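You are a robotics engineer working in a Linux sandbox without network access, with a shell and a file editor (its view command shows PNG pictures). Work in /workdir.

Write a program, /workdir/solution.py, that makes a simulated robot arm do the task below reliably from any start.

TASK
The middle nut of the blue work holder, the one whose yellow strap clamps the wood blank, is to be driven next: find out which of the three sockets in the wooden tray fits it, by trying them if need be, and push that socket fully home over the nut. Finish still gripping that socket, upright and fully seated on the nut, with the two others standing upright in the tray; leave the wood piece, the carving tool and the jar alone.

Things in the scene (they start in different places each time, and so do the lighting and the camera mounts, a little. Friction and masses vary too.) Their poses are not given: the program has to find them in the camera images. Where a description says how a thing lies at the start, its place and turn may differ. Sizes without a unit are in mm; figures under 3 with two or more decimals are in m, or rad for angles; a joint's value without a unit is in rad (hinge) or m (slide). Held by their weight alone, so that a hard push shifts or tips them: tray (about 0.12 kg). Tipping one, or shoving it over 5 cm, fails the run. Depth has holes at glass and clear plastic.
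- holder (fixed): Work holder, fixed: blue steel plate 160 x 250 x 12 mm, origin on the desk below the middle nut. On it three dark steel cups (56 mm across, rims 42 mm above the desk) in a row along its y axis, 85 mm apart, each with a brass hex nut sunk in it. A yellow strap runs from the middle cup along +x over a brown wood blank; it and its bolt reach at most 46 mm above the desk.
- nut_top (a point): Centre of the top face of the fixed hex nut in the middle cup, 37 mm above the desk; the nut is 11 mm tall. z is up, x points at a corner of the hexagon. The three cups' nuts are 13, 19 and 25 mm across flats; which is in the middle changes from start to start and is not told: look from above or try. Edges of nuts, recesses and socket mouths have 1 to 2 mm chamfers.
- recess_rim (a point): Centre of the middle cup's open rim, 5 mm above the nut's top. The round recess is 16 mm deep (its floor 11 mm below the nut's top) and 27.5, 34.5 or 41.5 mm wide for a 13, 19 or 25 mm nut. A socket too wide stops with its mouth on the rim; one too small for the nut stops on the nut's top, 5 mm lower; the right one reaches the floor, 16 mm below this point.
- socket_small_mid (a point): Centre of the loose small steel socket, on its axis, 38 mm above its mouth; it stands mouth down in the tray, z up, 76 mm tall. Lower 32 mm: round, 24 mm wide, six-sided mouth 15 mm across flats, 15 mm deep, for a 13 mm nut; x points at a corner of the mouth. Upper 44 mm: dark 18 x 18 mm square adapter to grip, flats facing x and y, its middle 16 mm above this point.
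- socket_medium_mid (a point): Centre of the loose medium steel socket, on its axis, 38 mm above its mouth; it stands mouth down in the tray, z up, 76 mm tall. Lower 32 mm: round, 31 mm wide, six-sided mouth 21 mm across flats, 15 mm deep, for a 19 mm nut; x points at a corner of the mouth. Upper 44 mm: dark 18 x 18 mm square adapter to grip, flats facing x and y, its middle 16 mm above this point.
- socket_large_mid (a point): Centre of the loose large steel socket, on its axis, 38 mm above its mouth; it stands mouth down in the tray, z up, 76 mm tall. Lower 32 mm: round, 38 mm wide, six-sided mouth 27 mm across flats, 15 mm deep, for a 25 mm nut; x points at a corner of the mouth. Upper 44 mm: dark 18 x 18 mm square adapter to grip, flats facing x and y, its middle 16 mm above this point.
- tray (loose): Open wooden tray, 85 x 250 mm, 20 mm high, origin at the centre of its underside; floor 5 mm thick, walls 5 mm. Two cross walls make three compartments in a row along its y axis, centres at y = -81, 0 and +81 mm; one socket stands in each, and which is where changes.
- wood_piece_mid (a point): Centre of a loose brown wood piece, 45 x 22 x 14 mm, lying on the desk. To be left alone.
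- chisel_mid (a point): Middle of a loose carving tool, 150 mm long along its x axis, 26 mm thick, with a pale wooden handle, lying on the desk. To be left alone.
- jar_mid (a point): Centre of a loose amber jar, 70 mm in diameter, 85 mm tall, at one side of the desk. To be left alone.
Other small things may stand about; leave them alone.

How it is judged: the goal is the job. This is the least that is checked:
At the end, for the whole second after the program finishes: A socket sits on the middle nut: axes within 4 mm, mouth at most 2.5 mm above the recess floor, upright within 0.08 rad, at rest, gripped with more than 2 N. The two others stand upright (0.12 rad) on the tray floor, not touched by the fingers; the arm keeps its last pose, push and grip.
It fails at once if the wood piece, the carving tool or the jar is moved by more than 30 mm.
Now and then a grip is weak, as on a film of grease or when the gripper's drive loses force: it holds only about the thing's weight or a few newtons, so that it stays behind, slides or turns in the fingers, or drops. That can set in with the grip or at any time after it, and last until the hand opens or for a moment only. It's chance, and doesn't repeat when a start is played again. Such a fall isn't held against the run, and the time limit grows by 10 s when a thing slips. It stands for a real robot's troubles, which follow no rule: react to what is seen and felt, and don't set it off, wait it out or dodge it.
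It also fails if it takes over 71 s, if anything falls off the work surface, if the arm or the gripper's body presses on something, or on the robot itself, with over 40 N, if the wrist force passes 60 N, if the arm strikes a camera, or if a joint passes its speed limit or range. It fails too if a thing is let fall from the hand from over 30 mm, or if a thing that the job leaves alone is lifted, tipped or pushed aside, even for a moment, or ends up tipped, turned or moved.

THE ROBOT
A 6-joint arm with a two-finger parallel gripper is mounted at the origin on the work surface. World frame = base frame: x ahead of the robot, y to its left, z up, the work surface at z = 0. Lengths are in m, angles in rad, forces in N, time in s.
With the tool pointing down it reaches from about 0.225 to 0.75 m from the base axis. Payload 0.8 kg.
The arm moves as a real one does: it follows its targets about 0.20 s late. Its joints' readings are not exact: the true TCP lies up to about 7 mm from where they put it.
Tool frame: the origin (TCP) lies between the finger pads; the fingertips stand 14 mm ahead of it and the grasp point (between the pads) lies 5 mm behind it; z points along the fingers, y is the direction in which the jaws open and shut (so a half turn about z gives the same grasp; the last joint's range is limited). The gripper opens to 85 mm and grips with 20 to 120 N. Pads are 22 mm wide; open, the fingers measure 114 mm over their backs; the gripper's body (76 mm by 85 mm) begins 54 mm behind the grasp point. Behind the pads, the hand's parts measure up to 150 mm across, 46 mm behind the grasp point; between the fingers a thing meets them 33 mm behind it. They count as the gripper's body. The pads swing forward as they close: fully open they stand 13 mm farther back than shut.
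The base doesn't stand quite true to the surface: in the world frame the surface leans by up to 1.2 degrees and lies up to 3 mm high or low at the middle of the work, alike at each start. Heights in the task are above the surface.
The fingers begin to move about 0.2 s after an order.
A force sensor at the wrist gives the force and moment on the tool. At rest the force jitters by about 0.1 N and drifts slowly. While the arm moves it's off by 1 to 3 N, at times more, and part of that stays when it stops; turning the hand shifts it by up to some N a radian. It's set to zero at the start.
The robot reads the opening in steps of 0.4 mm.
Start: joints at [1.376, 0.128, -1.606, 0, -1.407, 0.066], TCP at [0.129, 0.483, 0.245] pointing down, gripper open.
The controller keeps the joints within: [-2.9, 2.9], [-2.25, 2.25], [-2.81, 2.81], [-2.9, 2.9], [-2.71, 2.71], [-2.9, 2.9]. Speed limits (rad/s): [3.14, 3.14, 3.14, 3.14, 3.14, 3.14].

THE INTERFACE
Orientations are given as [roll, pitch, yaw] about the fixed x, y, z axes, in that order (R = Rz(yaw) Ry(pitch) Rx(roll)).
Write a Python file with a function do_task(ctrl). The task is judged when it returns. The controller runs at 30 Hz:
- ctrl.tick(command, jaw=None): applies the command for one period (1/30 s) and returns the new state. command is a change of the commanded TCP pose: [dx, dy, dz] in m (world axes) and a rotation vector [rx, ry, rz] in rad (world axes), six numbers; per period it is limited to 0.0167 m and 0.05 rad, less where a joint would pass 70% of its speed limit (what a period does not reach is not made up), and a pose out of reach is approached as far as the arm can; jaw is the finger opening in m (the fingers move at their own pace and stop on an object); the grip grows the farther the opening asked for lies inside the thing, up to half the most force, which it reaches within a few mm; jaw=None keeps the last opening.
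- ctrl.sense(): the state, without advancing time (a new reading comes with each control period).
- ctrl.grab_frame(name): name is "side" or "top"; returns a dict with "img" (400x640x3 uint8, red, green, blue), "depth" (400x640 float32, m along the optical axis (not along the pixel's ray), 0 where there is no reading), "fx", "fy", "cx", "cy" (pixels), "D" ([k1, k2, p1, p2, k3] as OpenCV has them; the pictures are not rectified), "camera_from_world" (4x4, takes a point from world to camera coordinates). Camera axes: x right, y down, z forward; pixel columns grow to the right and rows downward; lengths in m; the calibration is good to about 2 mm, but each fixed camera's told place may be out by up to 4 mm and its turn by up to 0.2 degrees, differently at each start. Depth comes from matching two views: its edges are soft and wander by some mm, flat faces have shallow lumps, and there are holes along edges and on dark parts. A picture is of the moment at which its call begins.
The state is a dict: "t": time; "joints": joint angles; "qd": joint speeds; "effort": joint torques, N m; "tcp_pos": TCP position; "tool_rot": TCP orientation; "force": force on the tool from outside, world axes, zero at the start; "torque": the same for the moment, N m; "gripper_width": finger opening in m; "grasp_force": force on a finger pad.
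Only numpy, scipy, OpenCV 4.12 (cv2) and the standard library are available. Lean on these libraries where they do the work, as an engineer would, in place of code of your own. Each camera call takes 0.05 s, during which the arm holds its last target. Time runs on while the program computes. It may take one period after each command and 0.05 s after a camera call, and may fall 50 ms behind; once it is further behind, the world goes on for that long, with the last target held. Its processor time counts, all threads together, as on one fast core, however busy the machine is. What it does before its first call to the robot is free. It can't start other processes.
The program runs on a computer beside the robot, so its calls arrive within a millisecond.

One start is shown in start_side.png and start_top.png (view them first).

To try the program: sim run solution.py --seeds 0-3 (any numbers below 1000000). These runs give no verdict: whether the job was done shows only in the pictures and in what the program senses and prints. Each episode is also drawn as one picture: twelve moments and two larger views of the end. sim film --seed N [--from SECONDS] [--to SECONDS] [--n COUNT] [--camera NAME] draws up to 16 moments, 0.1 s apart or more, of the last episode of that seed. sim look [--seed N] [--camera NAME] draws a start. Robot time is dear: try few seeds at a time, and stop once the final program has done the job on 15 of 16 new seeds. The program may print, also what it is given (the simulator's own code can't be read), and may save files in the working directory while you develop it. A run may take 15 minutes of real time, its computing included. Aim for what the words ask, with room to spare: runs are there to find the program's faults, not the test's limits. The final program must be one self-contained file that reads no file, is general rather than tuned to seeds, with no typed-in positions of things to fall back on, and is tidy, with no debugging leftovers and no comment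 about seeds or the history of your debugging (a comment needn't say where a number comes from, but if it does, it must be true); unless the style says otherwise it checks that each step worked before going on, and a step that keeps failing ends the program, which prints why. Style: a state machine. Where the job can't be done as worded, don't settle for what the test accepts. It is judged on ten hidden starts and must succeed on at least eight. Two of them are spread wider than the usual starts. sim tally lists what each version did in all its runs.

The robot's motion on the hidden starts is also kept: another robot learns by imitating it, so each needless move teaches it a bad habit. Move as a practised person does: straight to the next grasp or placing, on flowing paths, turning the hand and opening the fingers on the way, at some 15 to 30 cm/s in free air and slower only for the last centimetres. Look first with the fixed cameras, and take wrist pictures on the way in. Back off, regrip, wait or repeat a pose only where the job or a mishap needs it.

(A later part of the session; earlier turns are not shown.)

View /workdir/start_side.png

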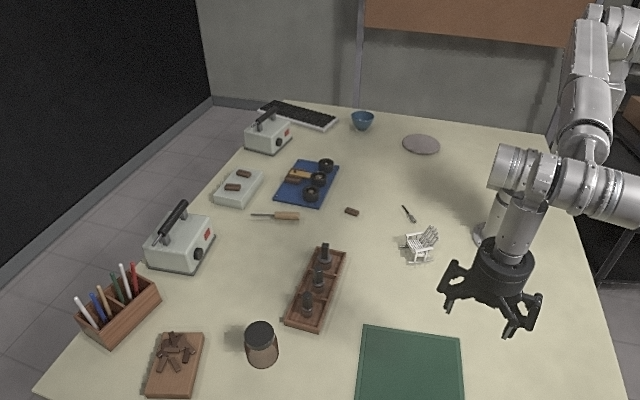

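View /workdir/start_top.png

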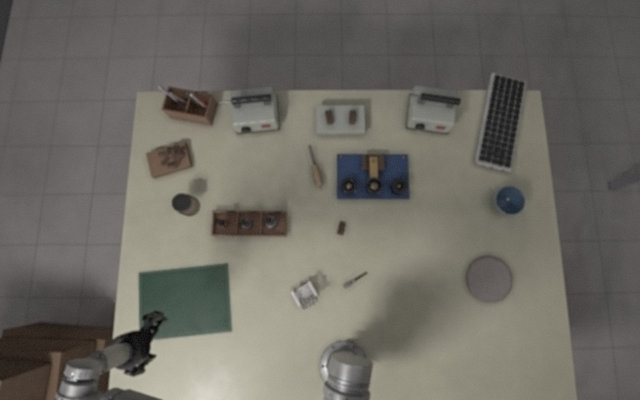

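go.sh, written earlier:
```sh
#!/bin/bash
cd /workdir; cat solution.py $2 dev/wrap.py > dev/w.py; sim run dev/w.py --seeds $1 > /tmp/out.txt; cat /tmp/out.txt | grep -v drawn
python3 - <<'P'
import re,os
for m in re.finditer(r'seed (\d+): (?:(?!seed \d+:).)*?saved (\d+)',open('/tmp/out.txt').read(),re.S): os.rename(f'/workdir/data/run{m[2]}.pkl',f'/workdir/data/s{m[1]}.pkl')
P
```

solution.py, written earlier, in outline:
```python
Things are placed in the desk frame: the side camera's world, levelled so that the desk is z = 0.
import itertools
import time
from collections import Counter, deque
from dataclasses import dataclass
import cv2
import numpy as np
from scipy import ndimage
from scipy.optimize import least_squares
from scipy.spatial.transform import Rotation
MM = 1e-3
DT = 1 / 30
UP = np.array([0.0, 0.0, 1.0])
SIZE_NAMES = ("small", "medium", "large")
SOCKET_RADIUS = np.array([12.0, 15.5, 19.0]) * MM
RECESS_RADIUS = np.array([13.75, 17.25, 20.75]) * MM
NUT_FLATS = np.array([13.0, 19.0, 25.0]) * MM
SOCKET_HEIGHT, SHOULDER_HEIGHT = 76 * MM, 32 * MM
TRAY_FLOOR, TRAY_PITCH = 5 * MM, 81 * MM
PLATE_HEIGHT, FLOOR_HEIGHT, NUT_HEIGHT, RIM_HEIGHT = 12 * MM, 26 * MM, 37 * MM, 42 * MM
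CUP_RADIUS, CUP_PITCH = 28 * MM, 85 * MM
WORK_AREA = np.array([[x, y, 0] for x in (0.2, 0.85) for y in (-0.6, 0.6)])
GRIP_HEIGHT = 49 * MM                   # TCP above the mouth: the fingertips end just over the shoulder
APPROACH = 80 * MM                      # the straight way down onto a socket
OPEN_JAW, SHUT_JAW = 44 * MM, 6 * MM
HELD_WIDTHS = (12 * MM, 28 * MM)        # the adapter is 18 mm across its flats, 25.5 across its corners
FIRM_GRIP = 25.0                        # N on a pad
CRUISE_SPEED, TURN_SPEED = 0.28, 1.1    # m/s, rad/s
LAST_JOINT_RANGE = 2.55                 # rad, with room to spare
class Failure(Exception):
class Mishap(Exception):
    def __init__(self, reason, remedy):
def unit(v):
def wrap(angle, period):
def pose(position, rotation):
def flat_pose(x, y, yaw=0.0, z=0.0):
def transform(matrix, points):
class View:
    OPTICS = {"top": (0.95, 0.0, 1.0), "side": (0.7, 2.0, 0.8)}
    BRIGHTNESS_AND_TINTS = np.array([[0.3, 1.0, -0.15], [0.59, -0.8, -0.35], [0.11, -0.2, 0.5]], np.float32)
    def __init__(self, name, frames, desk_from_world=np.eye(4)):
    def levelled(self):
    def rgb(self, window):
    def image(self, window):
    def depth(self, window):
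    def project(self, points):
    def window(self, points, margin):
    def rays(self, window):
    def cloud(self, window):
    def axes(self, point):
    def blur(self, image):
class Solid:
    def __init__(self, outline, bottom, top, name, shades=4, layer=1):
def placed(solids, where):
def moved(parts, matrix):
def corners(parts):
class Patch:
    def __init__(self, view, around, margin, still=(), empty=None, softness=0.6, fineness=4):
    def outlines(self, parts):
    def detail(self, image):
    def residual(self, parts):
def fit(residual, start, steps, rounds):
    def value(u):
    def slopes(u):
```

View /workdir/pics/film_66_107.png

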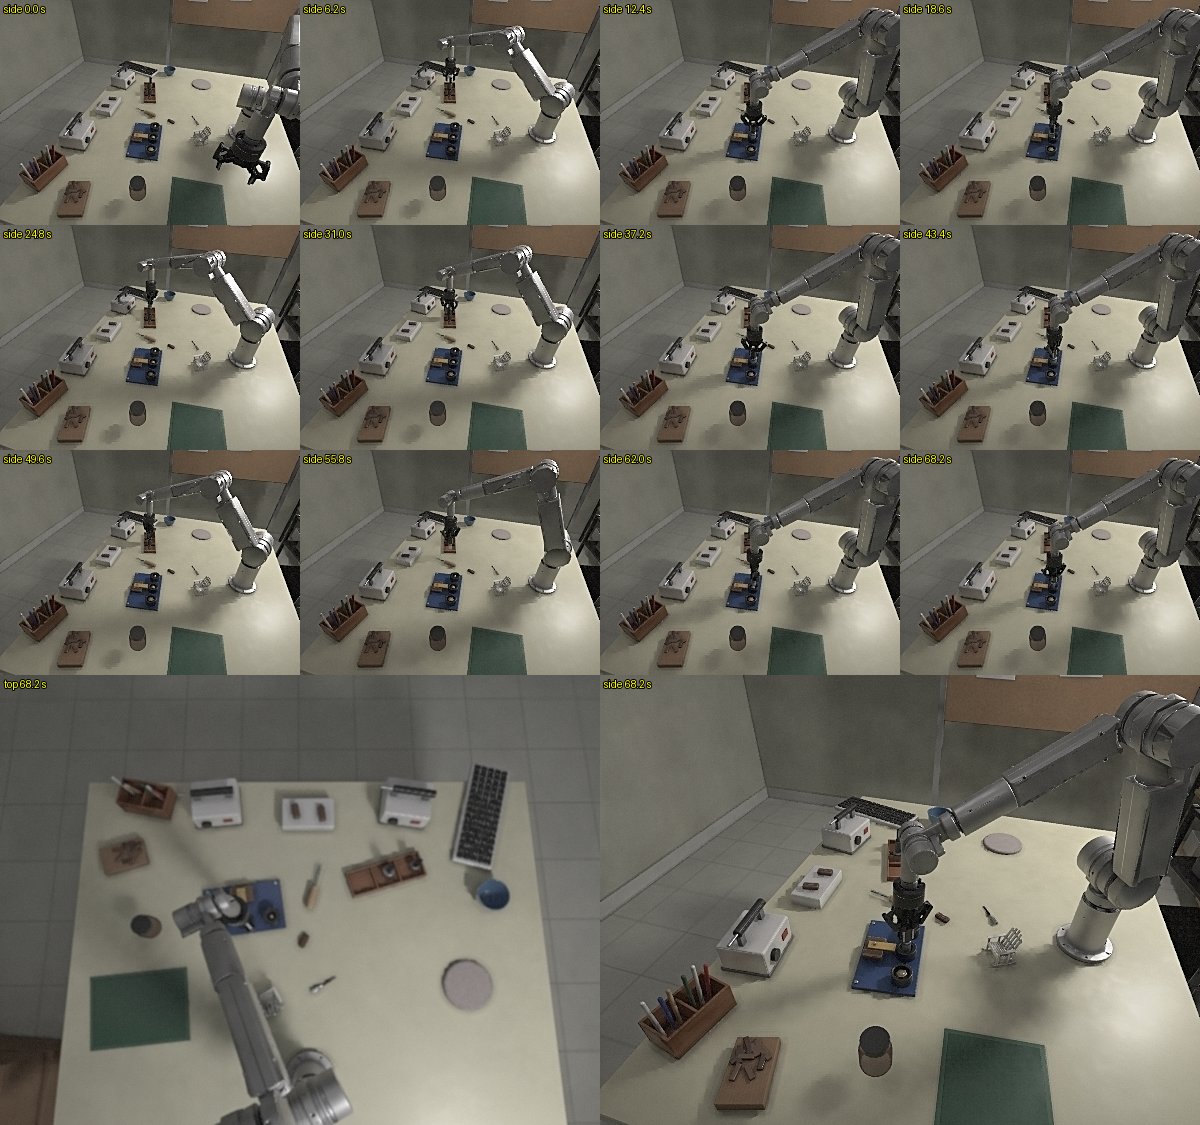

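```bash
cd /workdir; cat dev/go.sh; ls dev; cat dev/wrap*.py 2>/dev/null | head -80; cat dev/pl.py dev/end.py; dev/go.sh 107 2>&1 | head -120
```

```text
#!/bin/bash
cd /workdir; cat solution.py $2 dev/wrap.py > dev/w.py; sim run dev/w.py --seeds $1 > /tmp/out.txt; cat /tmp/out.txt | grep -v drawn
python3 - <<'P'
import re,os
for m in re.finditer(r'seed (\d+): (?:(?!seed \d+:).)*?saved (\d+)',open('/tmp/out.txt').read(),re.S): os.rename(f'/workdir/data/run{m[2]}.pkl',f'/workdir/data/s{m[1]}.pkl')
P
cal.py
coarse.py
e1.py
e1b.py
end.py
f_low.py
f_off.py
f_weak.py
f_wrong.py
g.py
go.sh
grab.py
h.py
k.py
lag.py
lev.py
m.py
o.py
o2.py
pl.py
rec.py
s.py
s2.py
s3.py
s4.py
s5.py
sm.py
t.py
v.py
v2.py
v3.py
vis.py
w.py
wrap.py


import pickle, builtins
_do=do_task
class Proxy:
    def __init__(s,c): s.c=c;s.log=[];s.pics=[];s.job=None;s.ev=[]
    def sense(s): return s.c.sense()
    def tick(s,cmd,jaw=None):
        st=s.c.tick(cmd,jaw);j=s.job;d=dict(st,cmd=j.arm.target.copy(),jaw=jaw,tag=TAG[0])
        if getattr(j,'held',None) is not None: d['mouth']=j.eye.tcp()+j.held.mouth
        s.log.append(d);return st
    def grab_frame(s,n):
        f=s.c.grab_frame(n)
        if len(s.pics)<34: s.pics.append((n,s.log[-1] if s.log else None,f))
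        return f
TAG=[''];VERB=1
def print(*a):
    t=' '.join(map(str,a));builtins.print(t)
    if ' s  ' in t and ' s    ' not in t: TAG[0]=t.split()[2]
_sight=HandEye.sight
def sight(self,*a,**k):
    t=self.arm.state['t'];z=self.arm.position.copy();r=_sight(self,*a,**k)
    if VERB: builtins.print(f"      sight {t:.2f}-{self.arm.state['t']:.2f} togo {(self.arm.goal[:3]-z)*1000} err {self.error*1000} roll {self.roll*1000:.0f} rng {np.array(self.ranges[-1:])*1000}");return r
HandEye.sight=sight
_sh=HandEye.sight_held
def sh(self,h):
    r=_sh(self,h);builtins.print('      sight held',r[0]*1000,round(r[1]*1000,1));return r
HandEye.sight_held=sh
_init=Job.__init__
def init(self,c): _init(self,c);c.job=self
Job.__init__=init
def do_task(ctrl):
    np.set_printoptions(precision=1,suppress=True,linewidth=200)
    p=Proxy(ctrl)
    try: _do(p)
    finally:
        j=p.job;s=ctrl.sense();k='%05d'%(abs(p.pics[0][2]['camera_from_world'][0,3])*1e7%1e5)
        if getattr(j,'held',None) is not None: builtins.print('END t %.1f'%s['t'],'w %.1f'%(s['gripper_width']*1000),'gf %.0f'%s['grasp_force'],'F',s['force'],'mouth-cup',(j.eye.tcp()+j.held.mouth-np.r_[j.scene.holder[:2],FLOOR_HEIGHT])*1000,'held',j.held.mouth*1000)
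        end=[ctrl.grab_frame('side') for i in range(2)]
        pickle.dump(dict(log=p.log,pics=p.pics,end=end,holder=j.scene.holder,dw=j.scene.side.desk_from_world),open(f'/workdir/data/run{k}.pkl','wb'));builtins.print('saved',k)
import pickle,sys,numpy as np
np.set_printoptions(precision=1,suppress=True,linewidth=200)
d=pickle.load(open(f'data/s{sys.argv[1]}.pkl','rb'));tags=sys.argv[2].split(',');n=int(sys.argv[3])
for i,l in enumerate(d['log']):
    if l['tag'] in tags and i%n==0:
        m=(l['mouth']-np.r_[d['holder'][:2],0])*1000 if 'mouth' in l else l['tcp_pos']*1000
        print(f"{l['t']:.2f}",l['tag'],m,'lead',(l['cmd'][:3]-l['tcp_pos'])*1000,'yaw %.0f'%np.degrees(l['tool_rot'][2]),'F',l['force'],'T',(l['torque']*100),'w %.1f gf %.0f'%(l['gripper_width']*1000,l['grasp_force']))
import pickle,sys;sys.path.insert(0,'.');sys.path.insert(0,'dev')
from solution import *
ims=[]
for k in sys.argv[1:]:
    d=pickle.load(open(f'data/s{k}.pkl','rb'));v=View('side',d['end'],d['dw']);u=v.project(np.r_[d['holder'][:2],.06]).astype(int)
    im=v.rgb(np.s_[u[1]-30:u[1]+30,u[0]-30:u[0]+30]);im=np.clip(255*(im/170)**.7,0,255).astype('u1')
    im=cv2.resize(im[...,::-1],None,fx=7,fy=7,interpolation=cv2.INTER_CUBIC);cv2.putText(im,k,(5,25),0,.8,(0,0,255),2);ims.append(im)
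while len(ims)%4: ims.append(ims[0]*0)
cv2.imwrite('pics/a.png',np.vstack([np.hstack(ims[i:i+4]) for i in range(0,len(ims),4)]))
seed 107: ran (70.92 s, 1.32 s of it while the program computed)
  peaks (forces smoothed over 0.04 s; joint_speed as a share of its limit): {'wrist_N': 16.61, 'joint_speed': 0.37}
  printed:
      0.0 s  look
      1.4 s    trying the medium socket
      1.4 s  reach
          sight 4.93-5.28 togo [ 43.2 -70.4 -91.1] err [-0.6  4.8  5.1] roll -0 rng [-6.5]
          sight 5.28-5.47 togo [  8.1 -15.4 -86.3] err [-0.8  5.   5.9] roll 2 rng [-7.5]
          sight 5.47-5.65 togo [  3.2  -6.9 -77.4] err [-0.6  5.1  6.1] roll 5 rng [-7.5]
          sight 5.65-5.80 togo [  0.3  -3.9 -63.5] err [-0.8  5.6  6.3] roll 5 rng [-9.4]
          sight 5.80-5.98 togo [ -0.   -2.1 -48.8] err [-0.8  4.9  6.2] roll -0 rng [-4.8]
      6.3 s  grip
      6.8 s  carry
          sight 9.15-9.53 togo [-39.5 117.3  -1.4] err [2.  2.5 4.1] roll 7 rng [-3.9]
          sight held [-0.4  1.3  0. ] 5.1
          sight 9.57-9.72 togo [ -8.4  24.1 -46.7] err [2.  2.5 4.1] roll 7 rng [-4.1]
          sight held [-1.   1.2  0. ] 8.0
          sight 9.78-9.97 togo [ -2.9   4.4 -42.7] err [2.1 2.7 4.3] roll 8 rng [-4.8]
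          sight held [-1.4  1.1  0. ] 6.6
          sight 10.03-10.18 togo [ -2.5   1.3 -34.4] err [2.  2.8 4.3] roll 8 rng [-4.9]
          sight held [-0.8  1.2  0. ] 7.0
     10.2 s    the socket has slid 7 mm in the fingers
     10.6 s  seat
     14.5 s    the socket stops 9 mm short
     14.5 s  carry
          sight 15.12-15.37 togo [2.3 0.7 7.6] err [2.1 3.1 5.2] roll 6 rng [-5.3]
          sight held [ 0.5  1.6 -0. ] 10.7
          sight 15.40-15.55 togo [ 1.3  0.2 -8.6] err [2.  3.2 5.3] roll 6 rng [-5.4]
          sight held [-0.2  1.4 -0. ] 4.6
          sight 15.58-15.83 togo [  0.2  -2.1 -14.3] err [1.8 3.2 5.4] roll 4 rng [-5.6]
          sight held [-0.3  1.4 -0. ] 5.2
     15.9 s    the socket has slid 5 mm in the fingers
     16.1 s  seat
     19.9 s    the socket stops 12 mm short
     19.9 s  put_back
          sight 22.07-22.28 togo [  37.9 -118.9   -0.6] err [1.2 2.9 4.4] roll 6 rng [-4.1]
          sight held [ 1.4  1.8 -0. ] 30.4
          sight 22.35-22.57 togo [ 16.9 -52.8 -62.7] err [0.4 4.6 6. ] roll 5 rng [-8.7]
          sight held [ 0.5  1.6 -0. ] 29.2
          sight 22.60-22.78 togo [  4.3 -12.9 -62.6] err [0.2 4.  6.9] roll 4 rng [-5.9]
          sight held [-0.1  1.4 -0. ] 32.0
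          sight 22.82-23.00 togo [  1.7  -3.6 -48.7] err [-0.4  4.   7.4] roll 2 rng [-7.9]
          sight held [ 0.4  1.6 -0. ] 34.0
     23.1 s    the socket has slid 31 mm in the fingers
     23.3 s  set_down
     28.8 s    trying the large socket
     28.8 s  reach
          sight 29.91-30.19 togo [ -4.4  23.9 -81.5] err [-0.2  4.9  5.1] roll 1 rng [-6.5]
          sight 30.19-30.38 togo [ -1.2   5.2 -78.7] err [-0.   4.6  5.7] roll 4 rng [-6.4]
          sight 30.38-30.56 togo [ -0.6   0.6 -75. ] err [0.2 4.6 5.8] roll 5 rng [-6.4]
          sight 30.56-30.71 togo [ -0.8  -0.  -65.4] err [0.3 4.5 5.7] roll 5 rng [-6.1]
          sight 30.71-30.89 togo [ -0.7  -0.  -53.9] err [0.6 4.5 6. ] roll 11 rng [-6.5]
     31.3 s  grip
     31.8 s  carry
          sight 33.83-34.17 togo [-42.3 116.8  -1.2] err [2.3 3.5 4.9] roll 12 rng [-5.]
          sight held [ 0.1  1.5 -0. ] -0.4
          sight 34.21-34.39 togo [-11.4  29.9 -51.6] err [2.3 2.5 4.3] roll 10 rng [-3.2]
          sight held [ 0.3  1.5 -0. ] 2.2
          sight 34.46-34.67 togo [ -2.8   3.3 -49.3] err [2.2 2.3 4.1] roll 9 rng [-3.4]
          sight held [ 0.2  1.5 -0. ] 1.8
          sight 34.71-34.86 togo [ -2.1   1.1 -35.3] err [2.2 2.6 4.4] roll 9 rng [-5.8]
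          sight held [ 0.4  1.5 -0. ] 0.7
     35.2 s  seat
     43.3 s    the socket stops 15 mm short
     43.3 s  carry
          sight 43.86-44.17 togo [-0.2  4.3  6.2] err [2.4 3.4 5.1] roll 12 rng [-5.3]
          sight held [-1.1  1.2  0. ] 4.7
          sight 44.24-44.46 togo [-0.2  1.4 -8.7] err [2.4 3.2 4.9] roll 13 rng [-4.8]
          sight held [-0.9  1.2  0. ] 0.7
          sight 44.49-44.64 togo [  0.8  -1.8 -14.7] err [2.4 3.3 5.1] roll 13 rng [-5.7]
          sight held [-0.9  1.2  0. ] 4.1
     44.7 s    the socket has slid 4 mm in the fingers
     44.9 s  seat
     48.4 s    the socket stops 12 mm short
     48.4 s  put_back
          sight 50.34-50.59 togo [  41.  -118.8   -0.2] err [0.7 3.5 7. ] roll 6 rng [-6.]
          sight held [-1.5  1.   0. ] 1.5
          sight 50.62-50.84 togo [ 18.4 -53.  -91.7] err [0.8 4.4 7. ] roll 9 rng [-7.3]
          sight held [-2.1  0.9  0. ] 1.8
          sight 50.88-51.09 togo [  7.6 -12.  -92.7] err [0.4 5.  6.8] roll 9 rng [-8.1]
          sight held [-0.9  1.2  0. ] 4.8
          sight 51.12-51.34 togo [  3.4  -3.8 -75.7] err [0.9 4.9 8.2] roll 16 rng [-8.8]
          sight held [-2.2  0.8  0. ] 4.0
          sight 51.38-51.56 togo [  0.5  -1.8 -44.9] err [0.4 4.5 7.7] roll 8 rng [-5.9]
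          sight held [-1.6  1.   0. ] 3.0
     51.9 s  set_down
     54.0 s    trying the small socket
     54.0 s  reach
          sight 55.45-55.73 togo [ -6.8  16.8 -81.6] err [0.  4.3 6.8] roll 5 rng [-6.7]
          sight 55.73-55.92 togo [ -1.2   4.5 -80. ] err [-0.1  5.   7.4] roll 7 rng [-8.5]
          sight 55.92-56.10 togo [  0.1   0.3 -76.5] err [-0.1  4.7  7.3] roll 6 rng [-6.9]
          sight 56.10-56.25 togo [  0.1  -0.2 -66. ] err [0.  4.3 7.2] roll 6 rng [-5.9]
          sight 56.25-56.40 togo [ -0.1   0.1 -53.8] err [0.2 3.7 6.8] roll 6 rng [-3.2]
     56.8 s  grip
     57.3 s  carry
          sight 58.90-59.35 togo [-42.1 117.5  -1. ] err [3.  1.5 4.2] roll 9 rng [-3.]
          sight held [-1.2  1.1  0. ] 0.7
          sight 59.38-59.57 togo [ -4.8  13.3 -15.2] err [2.8 2.5 4.7] roll 12 rng [-5.7]
          sight held [-1.6  1.   0. ] 1.0
          sight 59.63-59.88 togo [ -1.3   1.1 -12.5] err [2.5 2.7 4.8] roll 10 rng [-5.2]
          sight held [-1.1  1.2  0. ] 1.8
     60.1 s  seat
     63.9 s    the socket stops 9 mm short
     63.9 s  carry
          sight 64.48-64.77 togo [-1.1  1.   7.5] err [2.5 3.1 5.3] roll 9 rng [-5.2]
          sight held [-1.6  1.1  0. ] 5.3
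          sight 64.80-65.02 togo [-0.6  0.7 -7.4] err [2.3 2.9 5.3] roll 6 rng [-5.]
          sight held [-1.8  1.   0. ] 0.9
          sight 65.08-65.27 togo [  1.9  -1.3 -14.5] err [2.1 2.7 5.2] roll 4 rng [-4.5]
          sight held [-1.7  1.   0. ] 0.7
     65.5 s  seat
     69.5 s    the socket stops 10 mm short
     69.5 s  put_back
    stopped: none of the three sockets goes onto the nut
    END t 69.5 w 17.5 gf 62 F [-0.2 -0.7 14.4] mouth-cup [ 2.4 -2.2  9.9] held [ -0.   0. -50.]
    saved 63382
1 run
```

```bash
cd /workdir; export OPENBLAS_NUM_THREADS=1; python3 dev/pl.py 107 seat 6 | head -60; cat > dev/z.py <<'E'
import pickle,sys;sys.path.insert(0,'.')
from solution import *
d=pickle.load(open(f'data/s{sys.argv[1]}.pkl','rb'));P=d['pics']
top=View('top',[p[2] for p in P[:4]]);side=View('side',[p[2] for p in P[4:8]])
s=Scene(top,side);print(s.nuts,s.holder,[(k.size,k.mouth) for k in s.sockets])
def crop(v,pt,r=45,z=6):
    u=v.project(pt).astype(int);im=v.rgb(np.s_[u[1]-r:u[1]+r,u[0]-r:u[0]+r]);im=np.clip(255*(im/170)**.7,0,255).astype('u1')
    return cv2.resize(im[...,::-1],None,fx=z,fy=z,interpolation=cv2.INTER_CUBIC)
h=np.r_[s.holder[:2],.04];t=np.r_[s.tray[:2],.04]
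hv=[View('side',[p[2]],d['dw']) for p in P[8:]]
cv2.imwrite('pics/a.png',np.vstack([np.hstack([crop(s.top,h),crop(s.top,t),crop(s.side,h)]),np.hstack([crop(s.side,t),crop(hv[8],h+[0,0,.05]),crop(hv[11],h+[0,0,.05])])]))
E
python3 dev/z.py 107
```

View /workdir/pics/a.png

```text
10.65 seat [ 0.9 -0.9 57.5] lead [ 0.  -0.3 -2.3] yaw 116 F [ 0.2  0.1 -2.1] T [-1.8  0.   3. ] w 17.1 gf 59
10.85 seat [ 1.1 -0.8 55.1] lead [-0.2 -0.4 -2.6] yaw 116 F [ 1.   0.9 -1.3] T [-1.7 -1.9  3.3] w 17.1 gf 59
11.05 seat [ 1.  -0.9 52.9] lead [-0.1 -0.3 -2.6] yaw 116 F [ 0.5  0.5 -2.1] T [-3.3  2.4  4.1] w 17.1 gf 59
11.25 seat [ 1.  -0.9 50.7] lead [-0.1 -0.3 -2.6] yaw 116 F [ 0.8  0.1 -2.2] T [-1.9  0.5  1.7] w 17.1 gf 59
11.45 seat [ 1.  -0.9 48.4] lead [-0.1 -0.3 -2.6] yaw 116 F [ 0.9  0.2 -2. ] T [-2.  -0.9  1.8] w 17.1 gf 59
11.65 seat [ 0.9 -0.9 46.1] lead [-0.1 -0.3 -2.6] yaw 116 F [ 0.8  0.5 -1.9] T [-1.6 -0.1  4.4] w 17.1 gf 59
11.85 seat [ 0.9 -0.9 43.8] lead [-0.1 -0.3 -2.6] yaw 116 F [ 0.5  0.  -1.8] T [-1.9  0.2  2.6] w 17.1 gf 59
12.05 seat [ 1.1 -0.9 42.2] lead [-0.3 -0.4 -3. ] yaw 116 F [-1.4 -0.9  7.8] T [-15.1  39.7   7.7] w 17.1 gf 60
12.25 seat [ 1.7 -0.6 42.1] lead [-1.2 -0.9 -3. ] yaw 115 F [-2.  -0.6 12.2] T [-6.4 59.9  6.6] w 17.1 gf 61
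12.45 seat [ 2.  -0.4 42.1] lead [-1.9 -1.2 -3. ] yaw 111 F [-1.7 -0.6 11.8] T [ 6.3 54.   5.7] w 17.1 gf 61
12.65 seat [ 2.1 -0.3 42. ] lead [-2.3 -1.4 -3. ] yaw 105 F [-1.8 -0.2 13.9] T [10.3 50.3  9. ] w 17.1 gf 61
12.85 seat [ 2.  -0.2 42. ] lead [-2.4 -1.5 -3. ] yaw 99 F [-0.7 -0.2 13.7] T [23.2 47.1  8.3] w 17.1 gf 61
13.05 seat [ 1.8 -0.2 42. ] lead [-2.4 -1.6 -3. ] yaw 93 F [-1.8  0.5 13.9] T [26.  41.5  7.2] w 17.1 gf 61
13.25 seat [ 1.5 -0.2 42. ] lead [-2.4 -1.6 -3. ] yaw 86 F [-1.9  0.5 13.4] T [29.4 42.   8.8] w 17.1 gf 61
13.45 seat [ 1.3 -0.2 42. ] lead [-2.5 -1.6 -3. ] yaw 80 F [-1.9  0.2 14.2] T [28.4 38.2  8.9] w 17.1 gf 61
13.65 seat [ 1.  -0.1 42. ] lead [-2.6 -1.6 -3. ] yaw 74 F [-1.2 -0.  12.9] T [30.4 34.   7. ] w 17.1 gf 61
13.85 seat [ 0.7 -0.  42. ] lead [-2.5 -1.7 -3. ] yaw 67 F [-1.1  0.9 12.9] T [37.3 31.7  5.6] w 17.1 gf 61
14.05 seat [ 0.5  0.1 42. ] lead [-2.5 -1.7 -3. ] yaw 61 F [-0.8  0.6 12.2] T [40.3 29.4  8.2] w 17.1 gf 61
14.25 seat [ 0.3  0.2 41.9] lead [-2.5 -1.8 -3. ] yaw 55 F [-1.3  0.7 12.1] T [41.3 24.   4.4] w 17.1 gf 61
14.45 seat [ 0.1  0.3 41.9] lead [-2.6 -1.8 -3. ] yaw 48 F [-1.5  0.6 11.9] T [41.3 20.4  6.5] w 17.1 gf 61
16.20 seat [-0.2 -1.  56.3] lead [ 0.3 -0.4 -2.6] yaw 40 F [ 0.5  0.  -2. ] T [-3.   1.1  1.1] w 17.1 gf 59
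16.40 seat [ 0.3 -1.  53.9] lead [-0.1 -0.4 -2.6] yaw 40 F [-0.   0.4 -1.4] T [-3.1  2.2  1.8] w 17.1 gf 59
16.60 seat [ 0.3 -1.  51.7] lead [-0.1 -0.4 -2.6] yaw 40 F [ 0.7  0.4 -1.8] T [-1.3  1.6  2.2] w 17.1 gf 59
16.80 seat [ 0.3 -1.  49.4] lead [-0.1 -0.4 -2.6] yaw 40 F [ 0.5  0.4 -1.9] T [0.2 2.3 0.1] w 17.1 gf 59
17.00 seat [ 0.2 -1.1 47.1] lead [-0.1 -0.4 -2.6] yaw 40 F [ 0.5  0.2 -2.1] T [-0.7  1.4  1.5] w 17.1 gf 59
17.20 seat [ 0.2 -1.1 44.9] lead [-0.1 -0.4 -2.6] yaw 40 F [ 0.4  0.5 -1.7] T [-0.   3.5 -0. ] w 17.1 gf 59
17.40 seat [ 0.4 -1.1 43.1] lead [-0.4 -0.4 -3. ] yaw 40 F [-1.6 -0.3  7.1] T [-2.7 24.1  1.4] w 17.1 gf 60
17.60 seat [ 1.3 -0.8 43. ] lead [-1.5 -0.8 -3. ] yaw 40 F [-2.2 -0.4 11.7] T [ 8.9 36.8  4. ] w 17.1 gf 61
17.80 seat [ 1.8 -0.5 43. ] lead [-2.4 -1.1 -3. ] yaw 35 F [-1.1  0.8  8.5] T [33.1 15.6  5.4] w 17.1 gf 61
18.00 seat [ 2.1 -0.4 43. ] lead [-2.8 -1.1 -3. ] yaw 29 F [-0.1  1.6 10.9] T [40.8  1.9  3.5] w 17.1 gf 61
18.20 seat [ 2.2 -0.3 42.9] lead [-3. -1. -3.] yaw 23 F [-0.6  1.7  9.8] T [42.3 -1.7  6.9] w 17.1 gf 61
18.40 seat [ 2.2 -0.3 42.9] lead [-3.1 -0.7 -3. ] yaw 17 F [-0.8  1.7 10.6] T [39.8 -6.7  4.9] w 17.1 gf 61
18.60 seat [ 2.2 -0.1 42.9] lead [-3.2 -0.6 -3. ] yaw 11 F [-0.3  1.6  9.8] T [ 35.6 -15.6   1.7] w 17.1 gf 61
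18.80 seat [ 2.1  0.1 42.9] lead [-3.2 -0.6 -3. ] yaw 4 F [ 0.2  1.6 10.3] T [ 34.4 -14.9   6.1] w 17.1 gf 61
19.00 seat [ 2.   0.3 42.9] lead [-3.1 -0.7 -3. ] yaw -2 F [ 0.1  1.5 10.5] T [ 31.6 -17.9   5.9] w 17.1 gf 61
19.20 seat [ 2.   0.5 42.9] lead [-3.  -0.6 -3. ] yaw -8 F [0.9 1.2 8.6] T [ 32.4 -22.1   6.6] w 17.1 gf 61
19.40 seat [ 1.9  0.7 42.9] lead [-2.9 -0.6 -3. ] yaw -15 F [1.2 2.3 9.1] T [ 29.7 -24.6   3.4] w 17.1 gf 61
19.60 seat [ 1.9  0.8 42.9] lead [-2.7 -0.4 -3. ] yaw -21 F [0.1 1.3 9.3] T [ 30.1 -29.    1.3] w 17.1 gf 61
19.80 seat [ 1.8  0.9 42.9] lead [-2.7 -0.4 -3. ] yaw -27 F [ 0.3  1.8 10.1] T [ 30.9 -31.4   3.5] w 17.1 gf 61
35.39 seat [-0.3 -1.1 49.3] lead [-0.  -0.5 -2.7] yaw -98 F [ 0.4  0.7 -2.2] T [-0.3  2.  -5.6] w 18.2 gf 59
35.59 seat [-0.1 -1.  47.4] lead [-0.1 -0.5 -2.6] yaw -98 F [-0.   0.6 -1.9] T [-1.5  1.2 -0.2] w 18.2 gf 59
35.79 seat [-0.2 -1.1 45.1] lead [-0.1 -0.4 -2.6] yaw -98 F [ 0.4  0.7 -2.1] T [-1.8  3.9 -1.4] w 18.2 gf 59
35.99 seat [-0.2 -1.1 42.9] lead [-0.1 -0.4 -2.6] yaw -98 F [ 0.1  0.5 -1.8] T [-1.8  0.8 -1.4] w 18.2 gf 59
36.19 seat [ 0.4 -0.9 41.9] lead [-1.  -0.7 -3. ] yaw -98 F [-1.1 -0.8  9.8] T [-8.7 43.9 -1.2] w 18.2 gf 59
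36.39 seat [ 0.9 -1.  41.8] lead [-1.6 -3.6 -2.2] yaw -98 F [-1.6  1.9  9.4] T [44.1 36.4  1.3] w 18.2 gf 59
36.59 seat [ 1.2 -2.2 41.7] lead [-2.3 -3.1 -2.1] yaw -98 F [1.  1.3 6.4] T [ 41.3 -19.6  -0.4] w 18.2 gf 59
36.79 seat [ 0.7 -3.2 41.2] lead [-3.1 -2.7 -2.2] yaw -98 F [1.5 3.7 6.6] T [ 71.5 -18.   -2.1] w 18.2 gf 60
36.99 seat [ 0.5 -3.3 41.2] lead [-3.8  0.2 -3. ] yaw -98 F [3.5 3.8 5. ] T [ 66.8 -72.9  -2.6] w 18.2 gf 59
37.19 seat [ 0.4 -2.9 41.2] lead [-3.6 -0.8 -2.2] yaw -96 F [ 4.8 -0.   8.4] T [  3.1 -97.3  -8.5] w 18.2 gf 61
37.39 seat [ 0.4 -2.9 41.2] lead [-3.5 -2.5 -2.2] yaw -94 F [4.1 1.7 6.4] T [ 29.  -87.3  -7.2] w 18.2 gf 60
37.59 seat [ 0.4 -3.1 41.2] lead [-2.  -0.9 -3. ] yaw -94 F [5.2 3.3 5.4] T [  58.9 -106.3   -7.1] w 18.2 gf 60
37.79 seat [ 0.7 -3.  41.1] lead [-3.2 -1.5 -2.2] yaw -90 F [2.  1.1 9.9] T [ 13.6 -37.6 -11.1] w 18.2 gf 61
37.99 seat [ 0.7 -3.  41.1] lead [-3.5 -1.5 -2.2] yaw -89 F [3.9 1.2 7.7] T [ 21.8 -81.5  -9.4] w 18.2 gf 61
38.19 seat [ 0.6 -3.  41.2] lead [-2.2 -0.9 -3. ] yaw -88 F [4.5 1.4 6.9] T [ 24.8 -96.3  -8.9] w 18.2 gf 60
38.39 seat [ 0.7 -3.  41.2] lead [-4.  -1.5 -2.2] yaw -86 F [4.4 1.6 7.7] T [ 24.9 -99.8  -8.3] w 18.2 gf 60
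38.59 seat [ 0.6 -3.  41.2] lead [-2.1 -0.3 -3. ] yaw -86 F [5.5 1.6 5.5] T [  28.6 -120.6   -7.3] w 18.2 gf 60
38.79 seat [ 0.9 -2.9 41.1] lead [-3.  -1.9 -2.2] yaw -82 F [ 2.3 -0.7 11. ] T [-17.6 -44.1  -8.7] w 18.2 gf 61
38.99 seat [ 0.9 -3.  41.2] lead [-3.6 -2.3 -2.2] yaw -80 F [3.9 2.5 6.5] T [ 49.6 -77.6  -4.4] w 18.2 gf 60
39.19 seat [ 0.8 -3.1 41.2] lead [-1.8 -1.3 -3. ] yaw -80 F [5.3 3.4 5.8] T [  63.8 -100.3   -8.1] w 18.2 gf 60
39.39 seat [ 1.1 -3.  41.1] lead [-2.  -2.4 -2.2] yaw -76 F [ 0.8  0.6 11.3] T [  8.6 -17.2  -7.9] w 18.2 gf 61
(0, 1, 2) [0.46294295 0.20421957 0.13231375] [(np.int64(0), array([ 0.59494869, -0.16943614,  0.005     ])), (np.int64(1), array([ 0.63343447, -0.32283349,  0.005     ])), (np.int64(2), array([ 0.62133215, -0.24659614,  0.005     ]))]
```

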